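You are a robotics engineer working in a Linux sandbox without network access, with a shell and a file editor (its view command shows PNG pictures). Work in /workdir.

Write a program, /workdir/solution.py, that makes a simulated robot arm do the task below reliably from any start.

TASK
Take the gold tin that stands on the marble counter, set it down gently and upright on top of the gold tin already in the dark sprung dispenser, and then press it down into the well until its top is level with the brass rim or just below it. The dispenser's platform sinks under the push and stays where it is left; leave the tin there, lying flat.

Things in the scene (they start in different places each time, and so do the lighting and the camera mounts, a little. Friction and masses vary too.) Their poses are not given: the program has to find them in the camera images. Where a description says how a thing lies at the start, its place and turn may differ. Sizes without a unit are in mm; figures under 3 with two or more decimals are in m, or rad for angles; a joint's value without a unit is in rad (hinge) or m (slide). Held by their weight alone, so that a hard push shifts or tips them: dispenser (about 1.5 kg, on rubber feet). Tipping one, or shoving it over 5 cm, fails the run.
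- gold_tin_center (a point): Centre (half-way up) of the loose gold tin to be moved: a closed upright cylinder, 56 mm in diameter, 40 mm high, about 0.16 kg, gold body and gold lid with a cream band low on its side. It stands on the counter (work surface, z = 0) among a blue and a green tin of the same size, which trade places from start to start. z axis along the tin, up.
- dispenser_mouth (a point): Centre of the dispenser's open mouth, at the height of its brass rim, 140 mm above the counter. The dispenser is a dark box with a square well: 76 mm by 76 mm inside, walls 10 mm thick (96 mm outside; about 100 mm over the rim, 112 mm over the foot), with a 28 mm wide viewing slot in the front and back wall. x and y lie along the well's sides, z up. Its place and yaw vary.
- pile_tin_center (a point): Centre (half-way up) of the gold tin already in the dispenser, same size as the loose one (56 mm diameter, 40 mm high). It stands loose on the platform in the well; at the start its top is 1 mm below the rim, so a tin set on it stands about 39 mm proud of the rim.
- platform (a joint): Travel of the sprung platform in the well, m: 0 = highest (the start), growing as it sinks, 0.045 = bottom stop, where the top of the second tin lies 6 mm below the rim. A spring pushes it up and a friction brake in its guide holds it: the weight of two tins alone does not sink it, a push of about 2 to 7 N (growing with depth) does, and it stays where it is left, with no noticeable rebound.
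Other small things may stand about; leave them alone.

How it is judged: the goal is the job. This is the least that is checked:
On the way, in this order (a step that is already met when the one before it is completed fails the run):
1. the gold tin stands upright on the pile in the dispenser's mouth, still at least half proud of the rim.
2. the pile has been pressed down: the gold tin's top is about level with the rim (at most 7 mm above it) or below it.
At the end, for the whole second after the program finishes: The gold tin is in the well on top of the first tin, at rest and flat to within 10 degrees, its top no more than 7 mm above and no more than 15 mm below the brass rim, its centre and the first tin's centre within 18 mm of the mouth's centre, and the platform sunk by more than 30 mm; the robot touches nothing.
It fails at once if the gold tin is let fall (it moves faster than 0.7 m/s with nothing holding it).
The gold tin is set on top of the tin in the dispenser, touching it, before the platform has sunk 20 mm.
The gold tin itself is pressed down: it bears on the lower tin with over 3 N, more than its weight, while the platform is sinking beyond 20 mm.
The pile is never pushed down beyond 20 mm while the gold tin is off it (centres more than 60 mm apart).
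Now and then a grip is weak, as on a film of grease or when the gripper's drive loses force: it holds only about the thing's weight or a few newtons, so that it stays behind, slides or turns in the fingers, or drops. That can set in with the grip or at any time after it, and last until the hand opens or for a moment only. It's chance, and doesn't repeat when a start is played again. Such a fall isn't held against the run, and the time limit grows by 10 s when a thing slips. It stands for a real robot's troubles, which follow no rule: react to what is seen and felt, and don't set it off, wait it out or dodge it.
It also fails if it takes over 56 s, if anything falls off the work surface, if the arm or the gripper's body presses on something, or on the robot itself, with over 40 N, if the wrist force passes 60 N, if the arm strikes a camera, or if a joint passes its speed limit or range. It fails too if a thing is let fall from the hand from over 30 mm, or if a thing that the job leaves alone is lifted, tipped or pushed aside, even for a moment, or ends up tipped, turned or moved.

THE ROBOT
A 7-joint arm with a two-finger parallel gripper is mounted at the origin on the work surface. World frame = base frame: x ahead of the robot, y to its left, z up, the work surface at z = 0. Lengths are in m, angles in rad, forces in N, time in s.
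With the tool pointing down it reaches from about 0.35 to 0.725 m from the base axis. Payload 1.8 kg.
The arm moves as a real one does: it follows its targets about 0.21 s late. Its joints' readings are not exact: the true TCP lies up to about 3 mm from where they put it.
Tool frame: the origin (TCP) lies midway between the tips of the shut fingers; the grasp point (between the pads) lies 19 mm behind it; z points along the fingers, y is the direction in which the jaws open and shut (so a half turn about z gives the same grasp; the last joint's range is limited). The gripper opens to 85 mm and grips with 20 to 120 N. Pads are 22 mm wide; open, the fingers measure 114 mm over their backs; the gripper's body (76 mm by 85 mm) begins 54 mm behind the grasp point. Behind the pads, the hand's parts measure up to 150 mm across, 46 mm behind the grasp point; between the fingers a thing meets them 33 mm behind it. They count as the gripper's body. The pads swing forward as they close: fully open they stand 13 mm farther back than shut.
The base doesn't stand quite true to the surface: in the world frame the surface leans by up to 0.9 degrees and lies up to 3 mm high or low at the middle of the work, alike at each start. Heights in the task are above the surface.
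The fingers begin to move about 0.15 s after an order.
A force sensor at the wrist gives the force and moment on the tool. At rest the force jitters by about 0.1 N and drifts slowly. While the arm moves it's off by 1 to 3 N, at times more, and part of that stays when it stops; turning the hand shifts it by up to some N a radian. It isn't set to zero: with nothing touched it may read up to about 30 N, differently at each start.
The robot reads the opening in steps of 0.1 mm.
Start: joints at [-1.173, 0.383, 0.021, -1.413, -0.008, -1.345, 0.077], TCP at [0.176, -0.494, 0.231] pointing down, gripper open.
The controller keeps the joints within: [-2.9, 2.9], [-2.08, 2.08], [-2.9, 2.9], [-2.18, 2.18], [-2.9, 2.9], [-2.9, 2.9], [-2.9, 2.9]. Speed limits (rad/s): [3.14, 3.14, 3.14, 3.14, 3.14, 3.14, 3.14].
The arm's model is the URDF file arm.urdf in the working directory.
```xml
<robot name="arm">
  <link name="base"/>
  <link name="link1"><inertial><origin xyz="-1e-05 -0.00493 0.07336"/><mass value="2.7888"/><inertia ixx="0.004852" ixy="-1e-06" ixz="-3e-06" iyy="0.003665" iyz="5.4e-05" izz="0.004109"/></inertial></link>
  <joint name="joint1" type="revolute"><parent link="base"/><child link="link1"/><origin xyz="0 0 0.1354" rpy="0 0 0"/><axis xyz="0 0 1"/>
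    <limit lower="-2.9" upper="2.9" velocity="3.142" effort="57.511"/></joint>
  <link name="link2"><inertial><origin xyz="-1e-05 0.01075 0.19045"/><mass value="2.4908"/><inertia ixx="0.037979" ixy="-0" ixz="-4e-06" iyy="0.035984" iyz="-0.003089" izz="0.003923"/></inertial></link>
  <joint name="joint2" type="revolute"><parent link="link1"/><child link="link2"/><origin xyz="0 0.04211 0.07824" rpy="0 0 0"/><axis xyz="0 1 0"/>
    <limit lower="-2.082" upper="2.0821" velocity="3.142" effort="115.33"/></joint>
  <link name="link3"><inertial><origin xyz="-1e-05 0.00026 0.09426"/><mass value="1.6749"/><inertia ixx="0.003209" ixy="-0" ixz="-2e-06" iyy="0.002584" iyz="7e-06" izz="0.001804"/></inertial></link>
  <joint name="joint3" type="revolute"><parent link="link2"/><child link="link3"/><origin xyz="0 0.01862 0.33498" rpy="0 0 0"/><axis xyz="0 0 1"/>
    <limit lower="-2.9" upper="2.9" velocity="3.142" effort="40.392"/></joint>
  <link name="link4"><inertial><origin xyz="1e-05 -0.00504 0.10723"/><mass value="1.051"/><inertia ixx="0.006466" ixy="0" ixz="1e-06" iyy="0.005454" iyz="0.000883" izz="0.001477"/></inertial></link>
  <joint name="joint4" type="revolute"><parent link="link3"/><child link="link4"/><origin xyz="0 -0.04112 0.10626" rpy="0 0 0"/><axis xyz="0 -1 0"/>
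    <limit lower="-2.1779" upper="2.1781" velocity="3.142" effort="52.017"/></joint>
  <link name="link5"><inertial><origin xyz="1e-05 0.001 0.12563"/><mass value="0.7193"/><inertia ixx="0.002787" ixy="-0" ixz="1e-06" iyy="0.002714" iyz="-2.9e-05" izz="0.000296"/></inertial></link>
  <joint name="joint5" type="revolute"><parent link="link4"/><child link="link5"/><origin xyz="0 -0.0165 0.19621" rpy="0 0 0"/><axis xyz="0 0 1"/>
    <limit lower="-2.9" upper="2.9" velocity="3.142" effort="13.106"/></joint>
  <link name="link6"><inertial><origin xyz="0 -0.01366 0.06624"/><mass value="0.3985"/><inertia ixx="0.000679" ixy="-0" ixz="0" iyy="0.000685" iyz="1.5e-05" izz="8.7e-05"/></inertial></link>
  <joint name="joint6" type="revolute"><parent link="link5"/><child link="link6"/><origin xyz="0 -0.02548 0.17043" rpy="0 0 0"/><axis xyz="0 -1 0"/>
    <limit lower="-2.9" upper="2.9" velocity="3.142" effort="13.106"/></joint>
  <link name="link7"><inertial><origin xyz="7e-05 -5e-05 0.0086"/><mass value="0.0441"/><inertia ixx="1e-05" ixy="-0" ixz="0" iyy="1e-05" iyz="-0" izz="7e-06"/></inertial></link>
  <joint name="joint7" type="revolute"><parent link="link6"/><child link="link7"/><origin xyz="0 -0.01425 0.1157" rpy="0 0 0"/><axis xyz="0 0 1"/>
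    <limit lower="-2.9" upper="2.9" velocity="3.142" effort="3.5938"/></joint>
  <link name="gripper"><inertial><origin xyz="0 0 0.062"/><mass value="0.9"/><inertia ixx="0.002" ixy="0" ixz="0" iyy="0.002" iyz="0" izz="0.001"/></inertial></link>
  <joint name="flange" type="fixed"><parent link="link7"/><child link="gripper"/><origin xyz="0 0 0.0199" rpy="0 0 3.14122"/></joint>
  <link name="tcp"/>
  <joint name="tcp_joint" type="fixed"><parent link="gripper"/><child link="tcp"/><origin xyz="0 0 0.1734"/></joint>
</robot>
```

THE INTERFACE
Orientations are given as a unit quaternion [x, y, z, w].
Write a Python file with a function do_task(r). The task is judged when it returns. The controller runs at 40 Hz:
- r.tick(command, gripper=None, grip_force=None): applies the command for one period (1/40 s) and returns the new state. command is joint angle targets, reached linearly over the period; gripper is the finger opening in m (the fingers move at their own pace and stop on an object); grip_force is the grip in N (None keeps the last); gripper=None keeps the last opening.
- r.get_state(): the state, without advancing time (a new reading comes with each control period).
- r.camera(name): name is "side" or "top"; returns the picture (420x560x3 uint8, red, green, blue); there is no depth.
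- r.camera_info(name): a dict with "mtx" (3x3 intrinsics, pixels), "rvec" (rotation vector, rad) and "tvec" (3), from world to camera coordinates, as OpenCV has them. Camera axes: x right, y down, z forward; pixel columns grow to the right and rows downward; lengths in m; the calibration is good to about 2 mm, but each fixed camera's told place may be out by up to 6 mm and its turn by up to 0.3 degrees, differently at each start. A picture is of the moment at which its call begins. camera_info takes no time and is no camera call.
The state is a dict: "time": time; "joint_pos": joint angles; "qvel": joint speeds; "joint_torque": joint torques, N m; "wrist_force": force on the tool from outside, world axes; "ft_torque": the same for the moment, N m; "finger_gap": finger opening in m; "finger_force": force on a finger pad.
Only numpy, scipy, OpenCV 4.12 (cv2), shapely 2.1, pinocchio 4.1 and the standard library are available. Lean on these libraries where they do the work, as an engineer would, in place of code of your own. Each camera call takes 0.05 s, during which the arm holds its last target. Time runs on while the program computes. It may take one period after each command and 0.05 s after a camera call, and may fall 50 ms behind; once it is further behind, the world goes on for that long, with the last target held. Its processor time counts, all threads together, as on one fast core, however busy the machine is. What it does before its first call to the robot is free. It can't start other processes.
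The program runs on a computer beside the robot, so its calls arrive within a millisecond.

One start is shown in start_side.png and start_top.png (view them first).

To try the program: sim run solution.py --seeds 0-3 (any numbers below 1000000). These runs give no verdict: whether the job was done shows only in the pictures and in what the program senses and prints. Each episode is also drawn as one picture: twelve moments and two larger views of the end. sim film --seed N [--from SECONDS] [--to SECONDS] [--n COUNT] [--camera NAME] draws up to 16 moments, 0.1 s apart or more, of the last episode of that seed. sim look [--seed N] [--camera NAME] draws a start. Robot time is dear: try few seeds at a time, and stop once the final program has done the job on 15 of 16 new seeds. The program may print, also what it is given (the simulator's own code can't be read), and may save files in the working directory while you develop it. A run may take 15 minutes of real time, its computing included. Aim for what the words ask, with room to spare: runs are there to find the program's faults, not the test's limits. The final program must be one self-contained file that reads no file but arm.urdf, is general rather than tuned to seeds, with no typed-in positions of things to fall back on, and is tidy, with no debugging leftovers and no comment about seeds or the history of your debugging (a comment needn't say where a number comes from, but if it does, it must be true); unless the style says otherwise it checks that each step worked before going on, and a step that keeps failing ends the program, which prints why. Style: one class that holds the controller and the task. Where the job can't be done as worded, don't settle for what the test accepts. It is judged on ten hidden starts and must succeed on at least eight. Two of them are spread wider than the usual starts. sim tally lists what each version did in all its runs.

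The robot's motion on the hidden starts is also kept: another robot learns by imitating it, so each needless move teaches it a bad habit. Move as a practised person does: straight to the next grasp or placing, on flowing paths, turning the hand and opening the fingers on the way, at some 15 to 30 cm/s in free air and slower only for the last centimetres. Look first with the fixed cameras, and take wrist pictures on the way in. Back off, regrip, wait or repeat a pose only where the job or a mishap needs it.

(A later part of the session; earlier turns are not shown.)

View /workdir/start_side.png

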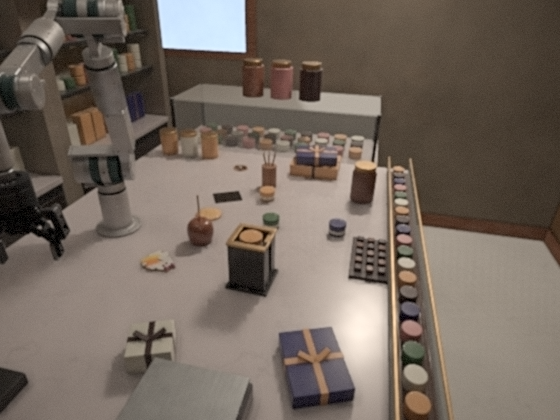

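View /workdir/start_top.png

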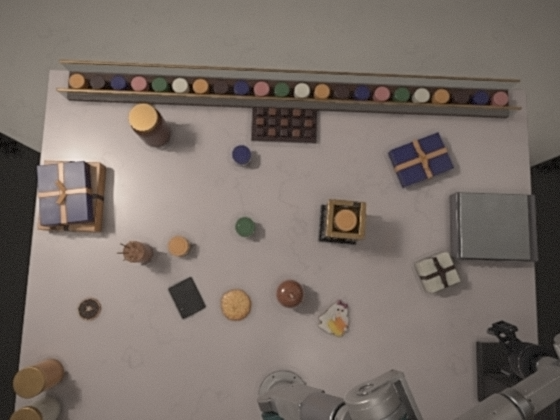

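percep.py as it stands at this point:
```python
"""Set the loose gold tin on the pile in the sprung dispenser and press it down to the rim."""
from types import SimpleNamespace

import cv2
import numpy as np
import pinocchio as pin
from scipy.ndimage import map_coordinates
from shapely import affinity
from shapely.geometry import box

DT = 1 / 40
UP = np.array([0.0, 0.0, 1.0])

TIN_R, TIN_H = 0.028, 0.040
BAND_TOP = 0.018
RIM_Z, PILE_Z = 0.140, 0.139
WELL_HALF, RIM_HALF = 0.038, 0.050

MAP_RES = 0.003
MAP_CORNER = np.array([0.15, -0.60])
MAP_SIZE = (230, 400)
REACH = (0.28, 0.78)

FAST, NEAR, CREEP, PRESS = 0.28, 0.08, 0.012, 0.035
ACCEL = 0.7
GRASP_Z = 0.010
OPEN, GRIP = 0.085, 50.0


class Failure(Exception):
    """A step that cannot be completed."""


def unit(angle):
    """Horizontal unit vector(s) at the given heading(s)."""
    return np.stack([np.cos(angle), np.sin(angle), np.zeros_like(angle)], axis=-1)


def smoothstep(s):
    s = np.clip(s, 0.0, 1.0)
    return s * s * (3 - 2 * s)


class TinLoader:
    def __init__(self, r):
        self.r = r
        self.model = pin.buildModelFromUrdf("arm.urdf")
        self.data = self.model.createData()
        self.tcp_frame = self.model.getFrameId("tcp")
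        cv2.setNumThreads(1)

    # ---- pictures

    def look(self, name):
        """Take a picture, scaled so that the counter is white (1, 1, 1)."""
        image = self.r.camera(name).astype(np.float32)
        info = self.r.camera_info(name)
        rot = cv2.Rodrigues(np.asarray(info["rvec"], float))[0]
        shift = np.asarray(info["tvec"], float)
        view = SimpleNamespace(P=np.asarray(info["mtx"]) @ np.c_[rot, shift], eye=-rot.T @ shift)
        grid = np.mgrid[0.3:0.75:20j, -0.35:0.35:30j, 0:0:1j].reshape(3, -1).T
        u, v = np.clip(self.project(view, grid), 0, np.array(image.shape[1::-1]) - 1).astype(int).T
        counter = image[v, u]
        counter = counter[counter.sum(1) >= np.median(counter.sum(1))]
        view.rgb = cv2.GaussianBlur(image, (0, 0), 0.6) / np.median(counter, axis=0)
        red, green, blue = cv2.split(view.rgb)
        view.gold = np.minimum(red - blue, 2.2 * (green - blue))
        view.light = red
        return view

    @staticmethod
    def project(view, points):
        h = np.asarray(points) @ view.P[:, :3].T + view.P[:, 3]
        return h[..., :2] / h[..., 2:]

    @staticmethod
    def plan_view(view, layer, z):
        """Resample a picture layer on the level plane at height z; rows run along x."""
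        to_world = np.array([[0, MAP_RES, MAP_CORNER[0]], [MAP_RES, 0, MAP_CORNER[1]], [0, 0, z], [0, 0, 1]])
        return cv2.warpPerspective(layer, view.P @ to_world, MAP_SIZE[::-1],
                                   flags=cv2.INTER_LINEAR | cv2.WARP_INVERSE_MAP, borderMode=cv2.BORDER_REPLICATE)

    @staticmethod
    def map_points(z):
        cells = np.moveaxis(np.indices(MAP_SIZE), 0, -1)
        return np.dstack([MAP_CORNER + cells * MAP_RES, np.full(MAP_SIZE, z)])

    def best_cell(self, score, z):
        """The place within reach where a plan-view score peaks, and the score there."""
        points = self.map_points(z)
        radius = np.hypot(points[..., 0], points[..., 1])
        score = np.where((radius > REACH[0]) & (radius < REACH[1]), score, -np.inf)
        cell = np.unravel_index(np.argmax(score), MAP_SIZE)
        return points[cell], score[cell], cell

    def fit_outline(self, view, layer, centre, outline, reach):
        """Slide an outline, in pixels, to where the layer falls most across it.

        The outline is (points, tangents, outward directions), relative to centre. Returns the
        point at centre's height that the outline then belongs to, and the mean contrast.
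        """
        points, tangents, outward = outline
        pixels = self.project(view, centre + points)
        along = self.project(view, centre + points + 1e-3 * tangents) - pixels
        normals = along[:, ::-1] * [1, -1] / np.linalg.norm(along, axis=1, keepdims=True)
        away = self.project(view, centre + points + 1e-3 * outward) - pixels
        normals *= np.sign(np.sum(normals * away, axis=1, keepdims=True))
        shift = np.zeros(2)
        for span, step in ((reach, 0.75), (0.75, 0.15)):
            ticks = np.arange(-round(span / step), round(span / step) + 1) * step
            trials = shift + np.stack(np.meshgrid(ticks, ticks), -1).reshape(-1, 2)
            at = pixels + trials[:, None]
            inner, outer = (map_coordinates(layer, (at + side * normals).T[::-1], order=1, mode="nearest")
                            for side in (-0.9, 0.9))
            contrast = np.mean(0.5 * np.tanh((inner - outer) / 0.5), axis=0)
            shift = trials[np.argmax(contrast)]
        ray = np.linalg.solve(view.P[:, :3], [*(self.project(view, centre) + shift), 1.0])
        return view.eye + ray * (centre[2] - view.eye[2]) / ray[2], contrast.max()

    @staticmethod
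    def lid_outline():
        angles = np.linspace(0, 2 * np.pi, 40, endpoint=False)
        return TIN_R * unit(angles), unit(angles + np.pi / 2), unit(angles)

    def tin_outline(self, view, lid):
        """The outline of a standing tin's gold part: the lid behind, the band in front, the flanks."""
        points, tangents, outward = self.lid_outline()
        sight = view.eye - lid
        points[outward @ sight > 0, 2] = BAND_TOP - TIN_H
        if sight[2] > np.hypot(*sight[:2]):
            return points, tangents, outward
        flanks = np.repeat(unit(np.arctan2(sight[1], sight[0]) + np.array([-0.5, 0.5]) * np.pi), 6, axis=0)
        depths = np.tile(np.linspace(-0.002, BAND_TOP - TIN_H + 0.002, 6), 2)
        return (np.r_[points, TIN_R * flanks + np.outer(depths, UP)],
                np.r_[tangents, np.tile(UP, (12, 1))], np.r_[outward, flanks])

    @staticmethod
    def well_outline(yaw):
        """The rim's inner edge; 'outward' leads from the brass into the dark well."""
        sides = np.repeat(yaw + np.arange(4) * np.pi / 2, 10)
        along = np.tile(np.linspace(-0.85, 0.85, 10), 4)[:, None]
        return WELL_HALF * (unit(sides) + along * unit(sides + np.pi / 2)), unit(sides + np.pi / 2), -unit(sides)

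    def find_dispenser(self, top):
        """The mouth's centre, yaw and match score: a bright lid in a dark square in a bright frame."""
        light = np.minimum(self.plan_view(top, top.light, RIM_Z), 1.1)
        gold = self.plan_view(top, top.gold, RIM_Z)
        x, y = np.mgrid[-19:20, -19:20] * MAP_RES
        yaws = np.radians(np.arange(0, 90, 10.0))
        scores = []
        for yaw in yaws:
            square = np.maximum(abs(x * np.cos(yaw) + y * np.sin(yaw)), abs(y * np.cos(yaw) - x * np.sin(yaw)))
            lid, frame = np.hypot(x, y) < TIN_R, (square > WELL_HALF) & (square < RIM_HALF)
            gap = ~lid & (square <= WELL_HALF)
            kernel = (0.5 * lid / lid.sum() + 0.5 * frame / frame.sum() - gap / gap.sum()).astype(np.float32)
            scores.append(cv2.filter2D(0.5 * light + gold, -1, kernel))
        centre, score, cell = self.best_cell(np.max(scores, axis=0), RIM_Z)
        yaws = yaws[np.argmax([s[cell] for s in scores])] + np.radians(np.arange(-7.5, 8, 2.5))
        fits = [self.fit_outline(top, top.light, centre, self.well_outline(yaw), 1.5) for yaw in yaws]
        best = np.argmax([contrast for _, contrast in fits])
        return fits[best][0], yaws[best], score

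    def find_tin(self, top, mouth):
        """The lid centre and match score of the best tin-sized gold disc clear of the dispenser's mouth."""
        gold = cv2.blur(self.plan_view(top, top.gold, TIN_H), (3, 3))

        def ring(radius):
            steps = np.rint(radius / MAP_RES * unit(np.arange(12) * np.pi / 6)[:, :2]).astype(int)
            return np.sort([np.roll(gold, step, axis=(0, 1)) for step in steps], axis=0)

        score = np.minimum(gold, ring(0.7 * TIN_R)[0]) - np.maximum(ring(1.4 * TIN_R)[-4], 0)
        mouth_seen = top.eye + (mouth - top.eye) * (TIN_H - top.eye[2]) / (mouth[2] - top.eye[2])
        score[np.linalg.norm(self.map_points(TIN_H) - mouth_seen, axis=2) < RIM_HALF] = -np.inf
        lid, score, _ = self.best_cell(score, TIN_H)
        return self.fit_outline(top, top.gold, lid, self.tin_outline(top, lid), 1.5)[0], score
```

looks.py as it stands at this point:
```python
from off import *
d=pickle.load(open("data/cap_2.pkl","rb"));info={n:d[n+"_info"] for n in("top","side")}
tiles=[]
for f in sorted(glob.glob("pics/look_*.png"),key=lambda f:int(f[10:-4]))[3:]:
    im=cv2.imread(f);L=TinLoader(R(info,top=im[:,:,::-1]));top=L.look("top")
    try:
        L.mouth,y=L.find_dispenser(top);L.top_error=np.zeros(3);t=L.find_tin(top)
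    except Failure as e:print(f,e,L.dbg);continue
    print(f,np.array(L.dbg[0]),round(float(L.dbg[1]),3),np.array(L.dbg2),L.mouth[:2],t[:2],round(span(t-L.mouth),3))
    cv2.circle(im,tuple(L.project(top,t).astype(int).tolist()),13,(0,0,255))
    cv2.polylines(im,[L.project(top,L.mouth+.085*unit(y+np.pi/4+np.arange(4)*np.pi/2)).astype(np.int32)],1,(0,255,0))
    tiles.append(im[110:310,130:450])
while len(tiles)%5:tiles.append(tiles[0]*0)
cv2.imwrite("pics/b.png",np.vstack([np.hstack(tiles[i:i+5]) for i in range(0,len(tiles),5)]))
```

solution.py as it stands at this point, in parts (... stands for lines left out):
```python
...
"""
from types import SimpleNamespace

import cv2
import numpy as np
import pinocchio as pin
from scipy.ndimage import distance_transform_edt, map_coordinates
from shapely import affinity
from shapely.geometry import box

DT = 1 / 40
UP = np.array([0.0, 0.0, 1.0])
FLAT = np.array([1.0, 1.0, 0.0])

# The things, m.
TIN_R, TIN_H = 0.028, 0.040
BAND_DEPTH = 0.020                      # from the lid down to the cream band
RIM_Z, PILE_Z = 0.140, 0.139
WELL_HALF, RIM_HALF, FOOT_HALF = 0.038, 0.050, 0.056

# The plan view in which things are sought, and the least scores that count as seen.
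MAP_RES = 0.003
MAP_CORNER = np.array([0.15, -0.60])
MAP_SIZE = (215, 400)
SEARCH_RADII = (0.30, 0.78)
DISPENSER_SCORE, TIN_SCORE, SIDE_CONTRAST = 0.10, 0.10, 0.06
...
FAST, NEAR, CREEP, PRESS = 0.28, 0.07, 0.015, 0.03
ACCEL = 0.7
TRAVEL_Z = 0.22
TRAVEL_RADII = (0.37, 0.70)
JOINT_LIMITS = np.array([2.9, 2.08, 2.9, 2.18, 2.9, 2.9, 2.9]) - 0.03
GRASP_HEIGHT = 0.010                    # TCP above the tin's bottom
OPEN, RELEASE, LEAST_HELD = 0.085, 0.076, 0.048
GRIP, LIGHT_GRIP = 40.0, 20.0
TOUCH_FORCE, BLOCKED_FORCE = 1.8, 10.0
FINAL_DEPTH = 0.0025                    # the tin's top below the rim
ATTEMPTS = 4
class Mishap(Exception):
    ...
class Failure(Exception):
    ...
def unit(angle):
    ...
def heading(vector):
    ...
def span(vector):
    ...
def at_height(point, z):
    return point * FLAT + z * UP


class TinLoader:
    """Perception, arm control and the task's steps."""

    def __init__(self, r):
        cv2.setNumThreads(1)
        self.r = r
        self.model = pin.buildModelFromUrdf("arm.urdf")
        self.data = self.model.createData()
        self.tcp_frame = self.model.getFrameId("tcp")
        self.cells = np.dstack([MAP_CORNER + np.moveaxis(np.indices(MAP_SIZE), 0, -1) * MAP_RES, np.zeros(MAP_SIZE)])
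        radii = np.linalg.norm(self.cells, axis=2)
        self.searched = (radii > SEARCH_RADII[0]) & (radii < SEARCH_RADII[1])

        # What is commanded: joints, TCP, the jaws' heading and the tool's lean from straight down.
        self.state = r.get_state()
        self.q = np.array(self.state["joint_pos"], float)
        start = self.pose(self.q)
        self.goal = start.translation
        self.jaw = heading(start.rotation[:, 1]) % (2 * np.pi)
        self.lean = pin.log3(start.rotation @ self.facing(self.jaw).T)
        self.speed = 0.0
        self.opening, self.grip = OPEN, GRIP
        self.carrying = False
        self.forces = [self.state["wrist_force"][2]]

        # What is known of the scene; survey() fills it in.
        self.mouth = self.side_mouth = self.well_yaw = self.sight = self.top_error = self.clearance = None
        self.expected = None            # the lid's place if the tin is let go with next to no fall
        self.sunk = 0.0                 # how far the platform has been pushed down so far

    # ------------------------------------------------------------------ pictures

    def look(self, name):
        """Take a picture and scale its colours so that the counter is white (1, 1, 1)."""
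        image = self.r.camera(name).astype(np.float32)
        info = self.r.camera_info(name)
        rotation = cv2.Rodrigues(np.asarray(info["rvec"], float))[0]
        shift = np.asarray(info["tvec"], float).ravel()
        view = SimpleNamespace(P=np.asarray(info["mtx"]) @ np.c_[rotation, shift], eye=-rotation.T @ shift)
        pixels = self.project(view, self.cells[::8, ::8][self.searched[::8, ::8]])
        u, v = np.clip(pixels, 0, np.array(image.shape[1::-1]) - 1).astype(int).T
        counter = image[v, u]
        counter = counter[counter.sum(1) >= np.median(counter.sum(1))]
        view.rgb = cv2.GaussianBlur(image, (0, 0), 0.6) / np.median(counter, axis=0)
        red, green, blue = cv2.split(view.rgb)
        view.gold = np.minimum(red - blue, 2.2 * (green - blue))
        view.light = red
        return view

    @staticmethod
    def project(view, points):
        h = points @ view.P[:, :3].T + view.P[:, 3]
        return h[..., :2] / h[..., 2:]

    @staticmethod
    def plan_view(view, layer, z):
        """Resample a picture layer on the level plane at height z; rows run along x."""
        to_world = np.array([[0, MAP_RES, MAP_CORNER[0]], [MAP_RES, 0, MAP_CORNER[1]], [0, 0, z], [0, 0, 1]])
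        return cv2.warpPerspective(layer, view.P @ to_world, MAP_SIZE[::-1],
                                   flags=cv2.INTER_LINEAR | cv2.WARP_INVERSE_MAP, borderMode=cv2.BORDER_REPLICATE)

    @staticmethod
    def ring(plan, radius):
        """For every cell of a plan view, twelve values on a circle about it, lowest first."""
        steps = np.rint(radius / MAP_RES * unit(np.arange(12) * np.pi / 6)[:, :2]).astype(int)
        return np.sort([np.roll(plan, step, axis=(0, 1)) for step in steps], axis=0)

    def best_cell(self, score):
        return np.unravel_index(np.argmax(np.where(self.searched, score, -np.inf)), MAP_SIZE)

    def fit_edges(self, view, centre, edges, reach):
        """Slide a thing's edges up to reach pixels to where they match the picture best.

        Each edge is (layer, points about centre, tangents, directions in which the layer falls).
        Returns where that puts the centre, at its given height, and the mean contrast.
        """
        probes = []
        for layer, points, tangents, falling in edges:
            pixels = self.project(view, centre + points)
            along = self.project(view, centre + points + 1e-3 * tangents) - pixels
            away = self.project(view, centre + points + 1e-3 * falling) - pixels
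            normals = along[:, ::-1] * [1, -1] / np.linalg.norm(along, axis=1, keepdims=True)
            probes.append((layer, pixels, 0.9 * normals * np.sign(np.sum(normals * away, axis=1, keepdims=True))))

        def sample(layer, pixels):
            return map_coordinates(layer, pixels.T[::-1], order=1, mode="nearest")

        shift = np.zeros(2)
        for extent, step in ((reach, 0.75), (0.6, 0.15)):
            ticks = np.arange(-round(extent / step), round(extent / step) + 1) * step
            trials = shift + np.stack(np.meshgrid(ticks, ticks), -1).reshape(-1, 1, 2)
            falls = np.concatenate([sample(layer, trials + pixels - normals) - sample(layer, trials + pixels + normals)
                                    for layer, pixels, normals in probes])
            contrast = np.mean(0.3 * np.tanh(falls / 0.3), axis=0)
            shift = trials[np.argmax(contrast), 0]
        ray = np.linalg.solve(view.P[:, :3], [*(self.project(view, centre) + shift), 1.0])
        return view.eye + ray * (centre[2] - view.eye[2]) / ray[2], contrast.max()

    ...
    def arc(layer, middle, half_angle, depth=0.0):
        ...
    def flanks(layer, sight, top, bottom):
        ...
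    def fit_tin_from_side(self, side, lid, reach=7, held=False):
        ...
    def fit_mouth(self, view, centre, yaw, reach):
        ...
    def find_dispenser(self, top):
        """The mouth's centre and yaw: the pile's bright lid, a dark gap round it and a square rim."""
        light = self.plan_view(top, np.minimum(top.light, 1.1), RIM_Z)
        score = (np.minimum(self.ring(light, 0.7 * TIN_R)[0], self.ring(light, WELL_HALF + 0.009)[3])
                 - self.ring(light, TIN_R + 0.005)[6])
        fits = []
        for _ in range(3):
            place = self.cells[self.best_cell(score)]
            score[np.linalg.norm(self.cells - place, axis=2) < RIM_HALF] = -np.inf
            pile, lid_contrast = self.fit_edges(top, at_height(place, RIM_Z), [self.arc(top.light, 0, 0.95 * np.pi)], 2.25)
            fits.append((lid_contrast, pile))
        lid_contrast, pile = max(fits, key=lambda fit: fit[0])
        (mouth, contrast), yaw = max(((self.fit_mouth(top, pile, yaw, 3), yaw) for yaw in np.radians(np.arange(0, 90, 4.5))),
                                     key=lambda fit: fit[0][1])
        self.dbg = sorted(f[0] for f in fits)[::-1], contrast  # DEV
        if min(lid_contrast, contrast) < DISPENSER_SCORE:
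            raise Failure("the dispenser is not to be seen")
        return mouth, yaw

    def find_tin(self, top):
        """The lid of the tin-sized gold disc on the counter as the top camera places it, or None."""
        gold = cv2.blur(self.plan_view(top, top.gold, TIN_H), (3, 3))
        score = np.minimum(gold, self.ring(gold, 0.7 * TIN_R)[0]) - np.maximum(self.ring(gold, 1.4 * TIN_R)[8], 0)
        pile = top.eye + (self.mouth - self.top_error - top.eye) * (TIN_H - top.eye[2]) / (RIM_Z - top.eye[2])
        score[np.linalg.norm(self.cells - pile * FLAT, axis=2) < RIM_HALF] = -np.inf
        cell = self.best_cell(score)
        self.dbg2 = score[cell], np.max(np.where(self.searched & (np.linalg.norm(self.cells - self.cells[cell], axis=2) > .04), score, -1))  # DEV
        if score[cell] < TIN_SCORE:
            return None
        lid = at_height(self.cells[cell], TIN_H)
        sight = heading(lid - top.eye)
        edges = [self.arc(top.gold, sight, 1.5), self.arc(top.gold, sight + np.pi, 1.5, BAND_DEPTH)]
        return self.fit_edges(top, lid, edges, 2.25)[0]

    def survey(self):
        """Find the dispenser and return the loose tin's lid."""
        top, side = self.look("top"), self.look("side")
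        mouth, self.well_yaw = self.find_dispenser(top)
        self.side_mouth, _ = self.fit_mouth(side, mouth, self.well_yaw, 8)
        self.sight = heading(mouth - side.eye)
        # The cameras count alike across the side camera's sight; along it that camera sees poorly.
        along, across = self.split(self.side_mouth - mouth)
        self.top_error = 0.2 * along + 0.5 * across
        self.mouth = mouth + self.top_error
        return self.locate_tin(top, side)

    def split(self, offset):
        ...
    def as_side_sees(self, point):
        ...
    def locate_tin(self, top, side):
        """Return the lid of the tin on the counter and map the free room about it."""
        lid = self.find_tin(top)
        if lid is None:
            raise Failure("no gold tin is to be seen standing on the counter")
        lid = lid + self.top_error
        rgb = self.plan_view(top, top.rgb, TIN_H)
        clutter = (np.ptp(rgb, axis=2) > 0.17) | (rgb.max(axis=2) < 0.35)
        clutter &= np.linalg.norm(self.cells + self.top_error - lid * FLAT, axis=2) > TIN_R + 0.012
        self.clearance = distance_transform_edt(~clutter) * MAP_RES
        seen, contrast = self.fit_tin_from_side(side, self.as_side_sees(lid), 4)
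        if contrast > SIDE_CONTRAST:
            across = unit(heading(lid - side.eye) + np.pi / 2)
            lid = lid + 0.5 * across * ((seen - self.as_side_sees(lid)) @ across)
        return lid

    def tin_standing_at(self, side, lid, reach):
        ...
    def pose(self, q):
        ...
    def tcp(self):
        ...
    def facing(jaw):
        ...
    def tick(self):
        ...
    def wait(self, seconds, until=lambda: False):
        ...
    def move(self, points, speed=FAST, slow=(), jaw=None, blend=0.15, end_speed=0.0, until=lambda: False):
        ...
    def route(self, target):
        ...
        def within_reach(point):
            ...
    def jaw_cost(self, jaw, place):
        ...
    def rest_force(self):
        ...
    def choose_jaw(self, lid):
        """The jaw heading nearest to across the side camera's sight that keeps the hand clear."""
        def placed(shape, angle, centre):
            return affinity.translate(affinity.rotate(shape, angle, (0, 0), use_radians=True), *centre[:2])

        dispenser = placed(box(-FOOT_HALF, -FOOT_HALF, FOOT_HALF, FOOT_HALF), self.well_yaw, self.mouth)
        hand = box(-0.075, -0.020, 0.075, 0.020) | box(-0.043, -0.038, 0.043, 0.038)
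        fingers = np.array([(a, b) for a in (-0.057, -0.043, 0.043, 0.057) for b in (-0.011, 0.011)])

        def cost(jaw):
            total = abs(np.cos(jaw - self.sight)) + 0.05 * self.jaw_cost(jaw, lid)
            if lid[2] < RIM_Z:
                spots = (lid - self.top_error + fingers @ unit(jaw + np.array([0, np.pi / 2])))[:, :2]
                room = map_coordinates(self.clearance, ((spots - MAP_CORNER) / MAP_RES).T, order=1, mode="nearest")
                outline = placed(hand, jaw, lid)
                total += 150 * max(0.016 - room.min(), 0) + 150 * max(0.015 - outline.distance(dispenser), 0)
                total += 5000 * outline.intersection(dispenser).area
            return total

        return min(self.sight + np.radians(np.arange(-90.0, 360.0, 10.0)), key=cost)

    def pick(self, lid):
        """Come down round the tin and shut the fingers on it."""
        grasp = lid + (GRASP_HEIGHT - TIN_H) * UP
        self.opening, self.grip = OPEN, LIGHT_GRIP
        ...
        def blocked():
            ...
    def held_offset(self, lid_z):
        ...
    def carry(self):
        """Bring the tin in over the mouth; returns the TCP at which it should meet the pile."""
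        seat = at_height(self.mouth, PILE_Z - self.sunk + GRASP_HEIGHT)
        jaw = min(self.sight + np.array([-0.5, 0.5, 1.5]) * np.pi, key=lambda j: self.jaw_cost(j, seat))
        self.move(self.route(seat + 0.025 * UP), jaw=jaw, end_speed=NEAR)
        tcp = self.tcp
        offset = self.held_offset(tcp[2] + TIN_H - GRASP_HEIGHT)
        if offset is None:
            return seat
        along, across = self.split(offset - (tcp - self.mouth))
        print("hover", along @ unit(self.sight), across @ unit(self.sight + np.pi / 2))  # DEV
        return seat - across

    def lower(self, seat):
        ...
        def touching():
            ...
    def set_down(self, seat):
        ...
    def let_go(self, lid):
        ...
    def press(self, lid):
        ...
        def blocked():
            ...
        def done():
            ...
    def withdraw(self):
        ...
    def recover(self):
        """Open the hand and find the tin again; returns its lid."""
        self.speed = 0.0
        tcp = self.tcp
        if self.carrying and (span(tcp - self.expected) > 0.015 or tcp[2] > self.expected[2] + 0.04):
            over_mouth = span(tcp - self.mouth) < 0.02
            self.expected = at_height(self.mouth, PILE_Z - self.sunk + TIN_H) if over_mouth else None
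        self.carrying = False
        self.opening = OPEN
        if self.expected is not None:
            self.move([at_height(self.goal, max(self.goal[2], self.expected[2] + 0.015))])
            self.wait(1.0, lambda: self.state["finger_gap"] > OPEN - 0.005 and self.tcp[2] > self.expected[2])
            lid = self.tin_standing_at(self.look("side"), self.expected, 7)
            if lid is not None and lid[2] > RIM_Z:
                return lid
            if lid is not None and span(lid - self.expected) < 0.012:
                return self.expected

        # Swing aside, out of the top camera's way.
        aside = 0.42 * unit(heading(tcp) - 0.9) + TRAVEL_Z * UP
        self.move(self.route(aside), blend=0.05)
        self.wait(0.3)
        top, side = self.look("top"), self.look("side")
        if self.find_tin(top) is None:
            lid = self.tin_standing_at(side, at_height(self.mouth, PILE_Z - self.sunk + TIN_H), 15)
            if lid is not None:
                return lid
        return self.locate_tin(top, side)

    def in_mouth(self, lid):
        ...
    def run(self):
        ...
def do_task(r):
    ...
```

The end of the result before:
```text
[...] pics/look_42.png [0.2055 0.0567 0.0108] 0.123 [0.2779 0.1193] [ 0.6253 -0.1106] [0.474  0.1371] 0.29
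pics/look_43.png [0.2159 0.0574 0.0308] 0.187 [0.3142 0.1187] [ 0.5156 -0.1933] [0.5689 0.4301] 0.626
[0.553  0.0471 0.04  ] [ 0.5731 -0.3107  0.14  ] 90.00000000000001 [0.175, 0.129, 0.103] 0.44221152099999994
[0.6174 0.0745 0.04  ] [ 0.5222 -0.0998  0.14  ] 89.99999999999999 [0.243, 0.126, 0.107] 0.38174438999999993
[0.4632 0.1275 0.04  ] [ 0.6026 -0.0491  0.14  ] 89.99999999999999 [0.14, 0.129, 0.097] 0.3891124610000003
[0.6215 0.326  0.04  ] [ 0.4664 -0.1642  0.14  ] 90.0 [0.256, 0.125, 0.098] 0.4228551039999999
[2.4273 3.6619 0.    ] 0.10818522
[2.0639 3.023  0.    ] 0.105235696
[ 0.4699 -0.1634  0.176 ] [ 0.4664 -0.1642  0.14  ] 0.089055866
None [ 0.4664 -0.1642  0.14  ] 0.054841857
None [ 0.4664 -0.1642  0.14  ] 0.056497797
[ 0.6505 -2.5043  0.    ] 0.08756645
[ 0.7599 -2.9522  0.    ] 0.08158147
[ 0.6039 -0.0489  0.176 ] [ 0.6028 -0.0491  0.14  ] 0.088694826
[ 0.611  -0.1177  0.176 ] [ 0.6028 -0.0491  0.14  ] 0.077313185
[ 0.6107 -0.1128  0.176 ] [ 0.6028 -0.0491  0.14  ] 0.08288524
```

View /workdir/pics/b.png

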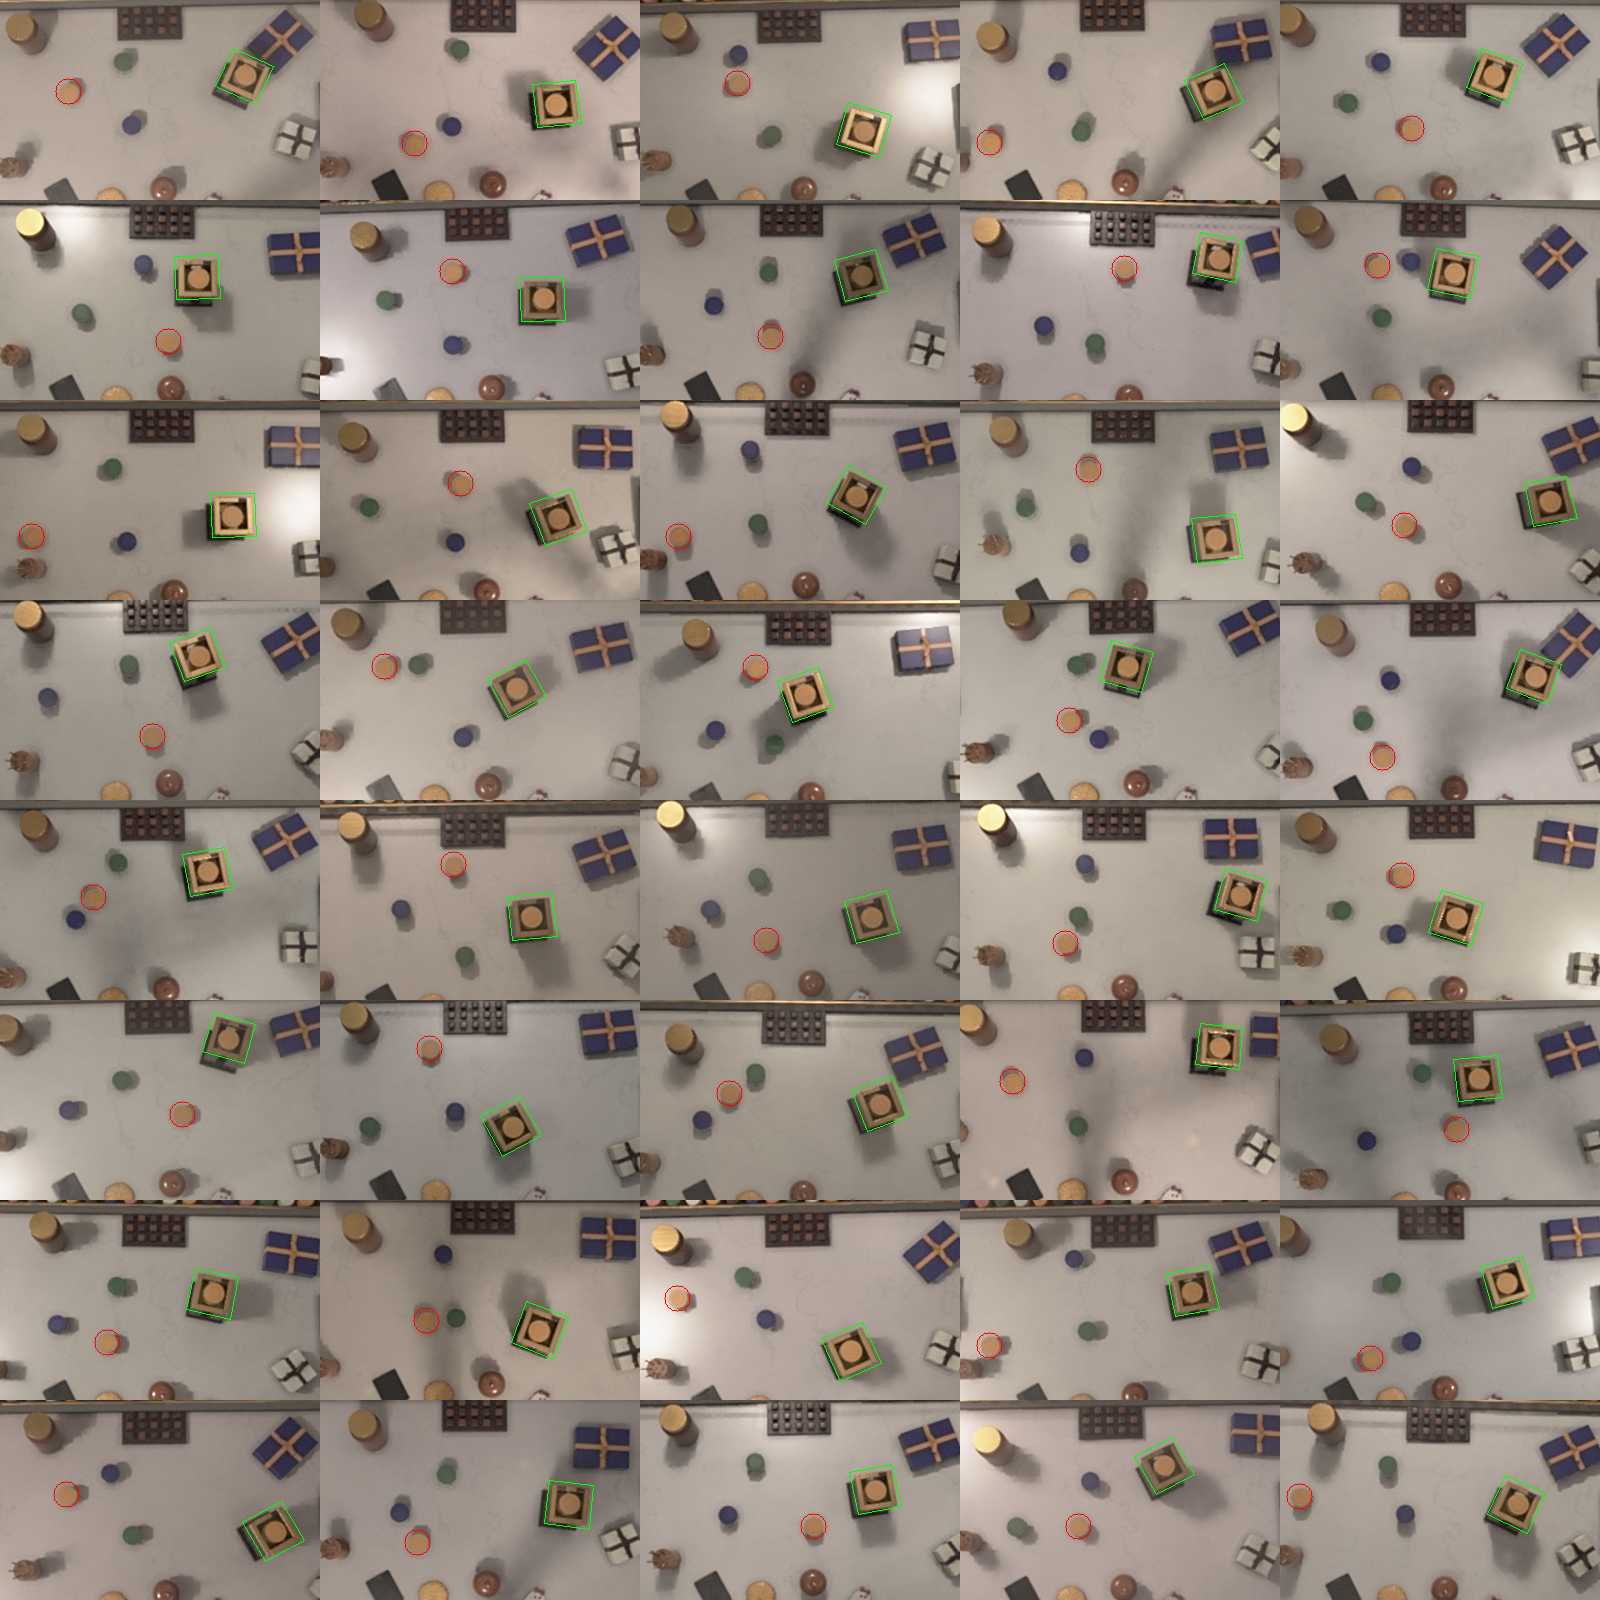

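```bash
cd /workdir; python - <<'E'
s=open("solution.py").read()
a=s.index("    def find_tin(");b=s.index("    def survey")
s=s[:a]+'''    @staticmethod
    def along_sight(view, point, z):
        """The point at height z that lies on the same line of sight."""
        return view.eye + (point - view.eye) * (z - view.eye[2]) / (point[2] - view.eye[2])

    def cells_near(self, point, radius):
        return np.linalg.norm(self.cells - point * FLAT, axis=2) < radius

    def find_tin(self, top):
        """The lid of the best tin-sized gold disc on the counter, as the top camera places it, and its score."""
        gold = cv2.blur(self.plan_view(top, top.gold, TIN_H), (3, 3))
        around = np.maximum(self.ring(gold, 1.35 * TIN_R), 0)
        score = np.minimum(gold, self.ring(gold, 0.7 * TIN_R)[0]) - 1.5 * around[5:11].mean(axis=0)
        score[self.cells_near(self.along_sight(top, self.mouth - self.top_error, TIN_H), RIM_HALF)] = -np.inf
        cell = self.best_cell(score)
        c2 = self.best_cell(np.where(self.cells_near(self.cells[cell], .04), -1, score)); self.dbg2 = score[cell], score[c2], *self.cells[c2][:2]  # DEV
        lid = at_height(self.cells[cell], TIN_H)
        sight = heading(lid - top.eye)
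        edges = [self.arc(top.gold, sight, 1.5), self.arc(top.gold, sight + np.pi, 1.5, BAND_DEPTH)]
        return self.fit_edges(top, lid, edges, 2.25)[0], score[cell]

    def map_room(self, top, lid, z):
        """The distance from each plan cell to the nearest coloured or dark thing that may reach height z."""
        rgb = self.plan_view(top, top.rgb, z)
        clutter = (np.ptp(rgb, axis=2) > 0.15) | (rgb.max(axis=2) < 0.35)
        if z > TIN_H:
            low_tins = (rgb[..., 1:].max(axis=2) > rgb[..., 0] + 0.06).astype(np.uint8)
            clutter &= cv2.dilate(low_tins, np.ones((5, 5), np.uint8)) == 0
        clutter &= ~self.cells_near(self.along_sight(top, lid - 0.25 * TIN_H * UP, z), TIN_R + 0.012)
        clutter = cv2.morphologyEx(clutter.astype(np.uint8), cv2.MORPH_OPEN, np.ones((3, 3), np.uint8))
        return distance_transform_edt(clutter == 0) * MAP_RES

'''+s[b:]
s=s.replace("score[np.linalg.norm(self.cells - place, axis=2) < RIM_HALF] = -np.inf","score[self.cells_near(place, RIM_HALF)] = -np.inf")
s=s.replace("        return view.eye + ray * (centre[2] - view.eye[2]) / ray[2], contrast.max()","        return self.along_sight(view, view.eye + ray, centre[2]), contrast.max()")
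a=s.index("        lid = self.find_tin(top)\n");b=s.index("        seen, contrast = self.fit_tin_from_side(side, self.as_side_sees(lid), 4)")
s=s[:a]+'''        lid, score = self.find_tin(top)
        if score < TIN_SCORE:
            raise Failure("no gold tin is to be seen standing on the counter")
        self.room = {z: self.map_room(top, lid, z) for z in HAND_OUTLINE}
        lid = lid + self.top_error
'''+s[b:]
s=s.replace("if self.find_tin(top) is None:","if self.find_tin(top)[1] < TIN_SCORE:").replace("self.clearance = None","self.room = None")
s=s.replace("PILE_Z - self.sunk + TIN_H), 15)\n            if lid is not None:","PILE_Z - self.sunk + TIN_H), 10)\n            if lid is not None and span(lid - self.mouth) < WELL_HALF:")
a=s.index("        def placed(");b=s.index("        return min(self.sight + np.radians")
s=s[:a]+'''        def placed(shape, angle, centre):
            return affinity.translate(affinity.rotate(shape, angle, (0, 0), use_radians=True), *centre[:2])

        dispenser = placed(box(-RIM_HALF, -RIM_HALF, RIM_HALF, RIM_HALF), self.well_yaw, self.mouth)

        def cost(jaw):
            gaps = []
            for z, outline in HAND_OUTLINE.items() if lid[2] < RIM_Z else ():
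                outline = placed(outline, jaw, lid)
                cells = (get_coordinates(outline.segmentize(0.01)) - self.top_error[:2] - MAP_CORNER) / MAP_RES
                gaps.append(map_coordinates(self.room[z], cells.T, order=1, mode="nearest").min())
                gaps.append(outline.distance(dispenser) - np.sqrt(outline.intersection(dispenser).area))
            crowding = sum(max(MARGIN - gap, 0) for gap in gaps) / MARGIN
            return 3 * crowding + abs(np.cos(jaw - self.sight)) + 0.05 * self.jaw_cost(jaw, lid)

'''+s[b:]
s=s.replace("from shapely import affinity\nfrom shapely.geometry import box","from shapely import affinity, box, get_coordinates")
s=s.replace("WELL_HALF, RIM_HALF, FOOT_HALF = 0.038, 0.050, 0.056","""WELL_HALF, RIM_HALF = 0.038, 0.050

# The open hand's outline (x along the jaws) at two heights while it grasps the tin on the counter.
HAND_OUTLINE = {0.03: box(-0.057, -0.011, 0.057, 0.011),
                0.08: box(-0.075, -0.020, 0.075, 0.020) | box(-0.043, -0.038, 0.043, 0.038)}
MARGIN = 0.018""")
s=s.replace('''        jaw = min(self.sight + np.array([-0.5''','''        turned = abs(np.cos(self.jaw - self.sight))
        jaw = min(self.sight + np.array([-0.5''')
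s=s.replace("        return seat - across\n","""        # Along the sight the picture is the poorer guide, unless the jaws have moved the tin that way.
        return seat - across - 0.6 * turned * along * min(1.0, 0.010 / (span(along) + 1e-9))
""")
open("solution.py","w").write(s)
s=open("looks.py").read()
s=s.replace("t=L.find_tin(top)","t=L.find_tin(top)[0];L.room={z:L.map_room(top,t,z) for z in HAND_OUTLINE};L.well_yaw=y;L.sight=heading(L.mouth-[.72,-.93,0]);j=L.choose_jaw(t)")
s=s.replace("np.array(L.dbg[0]),round(float(L.dbg[1]),3),","round(np.degrees(j-L.sight)),")
s=s.replace("    cv2.circle(im,","""    for z,o in HAND_OUTLINE.items():
        c=get_coordinates(affinity.rotate(o,j,(0,0),use_radians=True))+t[:2];cv2.polylines(im,[L.project(top,np.c_[c,np.full(len(c),z)]).astype(np.int32)],1,(255,0,0))
    cv2.circle(im,""").replace("110:310,130:450","110:310,100:420")
open("looks.py","w").write(s)
E
python looks.py
```

View /workdir/pics/b.png

```text
pics/look_4.png 90 [0.2604 0.0708 0.36   0.456 ] [ 0.5927 -0.2206] [0.58   0.2838] 0.505
pics/look_5.png 90 [0.26   0.0762 0.264  0.549 ] [ 0.5156 -0.1942] [0.4235 0.2071] 0.412
pics/look_6.png 90 [0.2556 0.0617 0.228  0.561 ] [ 0.4452 -0.1555] [0.6053 0.1989] 0.389
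pics/look_7.png 90 [0.284  0.0839 0.375  0.516 ] [ 0.5503 -0.2432] [0.4316 0.3969] 0.651
pics/look_8.png 90 [0.3257 0.0679 0.246  0.573 ] [ 0.597  -0.1369] [0.4655 0.0994] 0.27
pics/look_9.png 90 [0.3038 0.0746 0.399  0.45  ] [ 0.5919 -0.0896] [ 0.4248 -0.009 ] 0.186
pics/look_10.png 90 [0.3182 0.0867 0.366  0.507 ] [ 0.5306 -0.156 ] [0.6388 0.0925] 0.271
pics/look_11.png 90 [0.2931 0.0494 0.396  0.465 ] [ 0.5961 -0.155 ] [0.4419 0.1003] 0.298
pics/look_12.png 120 [0.279  0.0896 0.345  0.408 ] [ 0.6445 -0.259 ] [ 0.6459 -0.003 ] 0.256
pics/look_13.png 90 [0.2878 0.0741 0.357  0.48  ] [ 0.6057 -0.0239] [0.6579 0.1985] 0.228
pics/look_14.png 140 [0.2494 0.0464 0.231  0.543 ] [ 0.4846 -0.1829] [0.45   0.3913] 0.575
pics/look_15.png 90 [0.2633 0.0423 0.228  0.561 ] [ 0.4783 -0.1966] [0.6002 0.0698] 0.293
pics/look_16.png 120 [0.2897 0.0562 0.387  0.462 ] [ 0.542  -0.1412] [0.4496 0.3725] 0.522
pics/look_17.png 90 [0.2412 0.0655 0.423  0.387 ] [ 0.4195 -0.2432] [0.6448 0.1038] 0.414
pics/look_18.png 90 [0.2784 0.085  0.375  0.414 ] [ 0.5207 -0.2857] [0.4758 0.1187] 0.407
pics/look_19.png 90 [0.287  0.0759 0.381  0.42  ] [ 0.6563 -0.0928] [0.4414 0.0364] 0.251
pics/look_20.png 90 [0.242  0.0649 0.441  0.474 ] [ 0.5619 -0.0869] [0.6578 0.2989] 0.398
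pics/look_21.png 90 [0.3109 0.058  0.333  0.486 ] [ 0.5456 -0.001 ] [0.6513 0.1444] 0.18
pics/look_22.png 90 [0.3092 0.0782 0.402  0.438 ] [ 0.6257 -0.0054] [0.4903 0.162 ] 0.215
pics/look_23.png 90 [0.3101 0.0483 0.243  0.54  ] [ 0.5911 -0.2457] [0.3845 0.1839] 0.477
pics/look_24.png 90 [0.3046 0.0853 0.333  0.459 ] [ 0.6082 -0.1194] [0.5624 0.2104] 0.333
pics/look_25.png 90 [0.2357 0.0352 0.321  0.501 ] [ 0.4821 -0.1254] [0.6588 0.0891] 0.278
pics/look_26.png 90 [0.2585 0.0765 0.453  0.375 ] [ 0.4808 -0.1779] [0.4311 0.1136] 0.296
pics/look_27.png 90 [0.3007 0.0797 0.396  0.402 ] [ 0.5387 -0.3169] [0.4247 0.1736] 0.504
pics/look_28.png 90 [0.2474 0.0471 0.24   0.537 ] [ 0.4805 -0.0276] [0.6279 0.1255] 0.213
pics/look_29.png 90 [0.2284 0.0417 0.441  0.495 ] [ 0.7029 -0.1827] [ 0.5053 -0.054 ] 0.236
pics/look_30.png 90 [0.2343 0.0528 0.417  0.453 ] [ 0.4577 -0.0678] [0.7124 0.1606] 0.342
pics/look_31.png 90 [0.2759 0.0647 0.375  0.48  ] [ 0.5165 -0.2025] [0.5748 0.2225] 0.429
pics/look_32.png 90 [0.2595 0.0419 0.264  0.561 ] [ 0.6771 -0.2662] [0.6125 0.3344] 0.604
pics/look_33.png 130 [0.3303 0.0788 0.216  0.525 ] [ 0.5889 -0.0915] [ 0.4608 -0.0326] 0.141
pics/look_34.png 90 [0.3169 0.0935 0.354  0.516 ] [ 0.5461 -0.1291] [0.4269 0.1689] 0.321
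pics/look_35.png 90 [0.2395 0.0527 0.264  0.543 ] [ 0.4448 -0.1457] [0.4929 0.1728] 0.322
pics/look_36.png 90 [0.2547 0.1081 0.357  0.432 ] [ 0.388  -0.1193] [0.5619 0.3768] 0.526
pics/look_37.png 100 [0.2414 0.0577 0.357  0.474 ] [ 0.5515 -0.1849] [0.4214 0.3957] 0.595
pics/look_38.png 90 [0.3226 0.1032 0.237  0.567 ] [ 0.5768 -0.172 ] [0.381  0.2177] 0.436
pics/look_39.png 90 [0.2765 0.0889 0.351  0.414 ] [ 0.4388 -0.2889] [0.5723 0.2912] 0.595
pics/look_40.png 90 [0.3075 0.0642 0.414  0.45  ] [ 0.5134 -0.2272] [0.4273 0.1976] 0.433
pics/look_41.png 90 [0.2941 0.0767 0.384  0.414 ] [ 0.5558 -0.192 ] [ 0.4705 -0.0253] 0.187
pics/look_42.png 90 [0.2494 0.0823 0.441  0.477 ] [ 0.6253 -0.1106] [0.474  0.1371] 0.29
pics/look_43.png 90 [0.2798 0.0599 0.399  0.471 ] [ 0.5156 -0.1933] [0.5689 0.4301] 0.626
```

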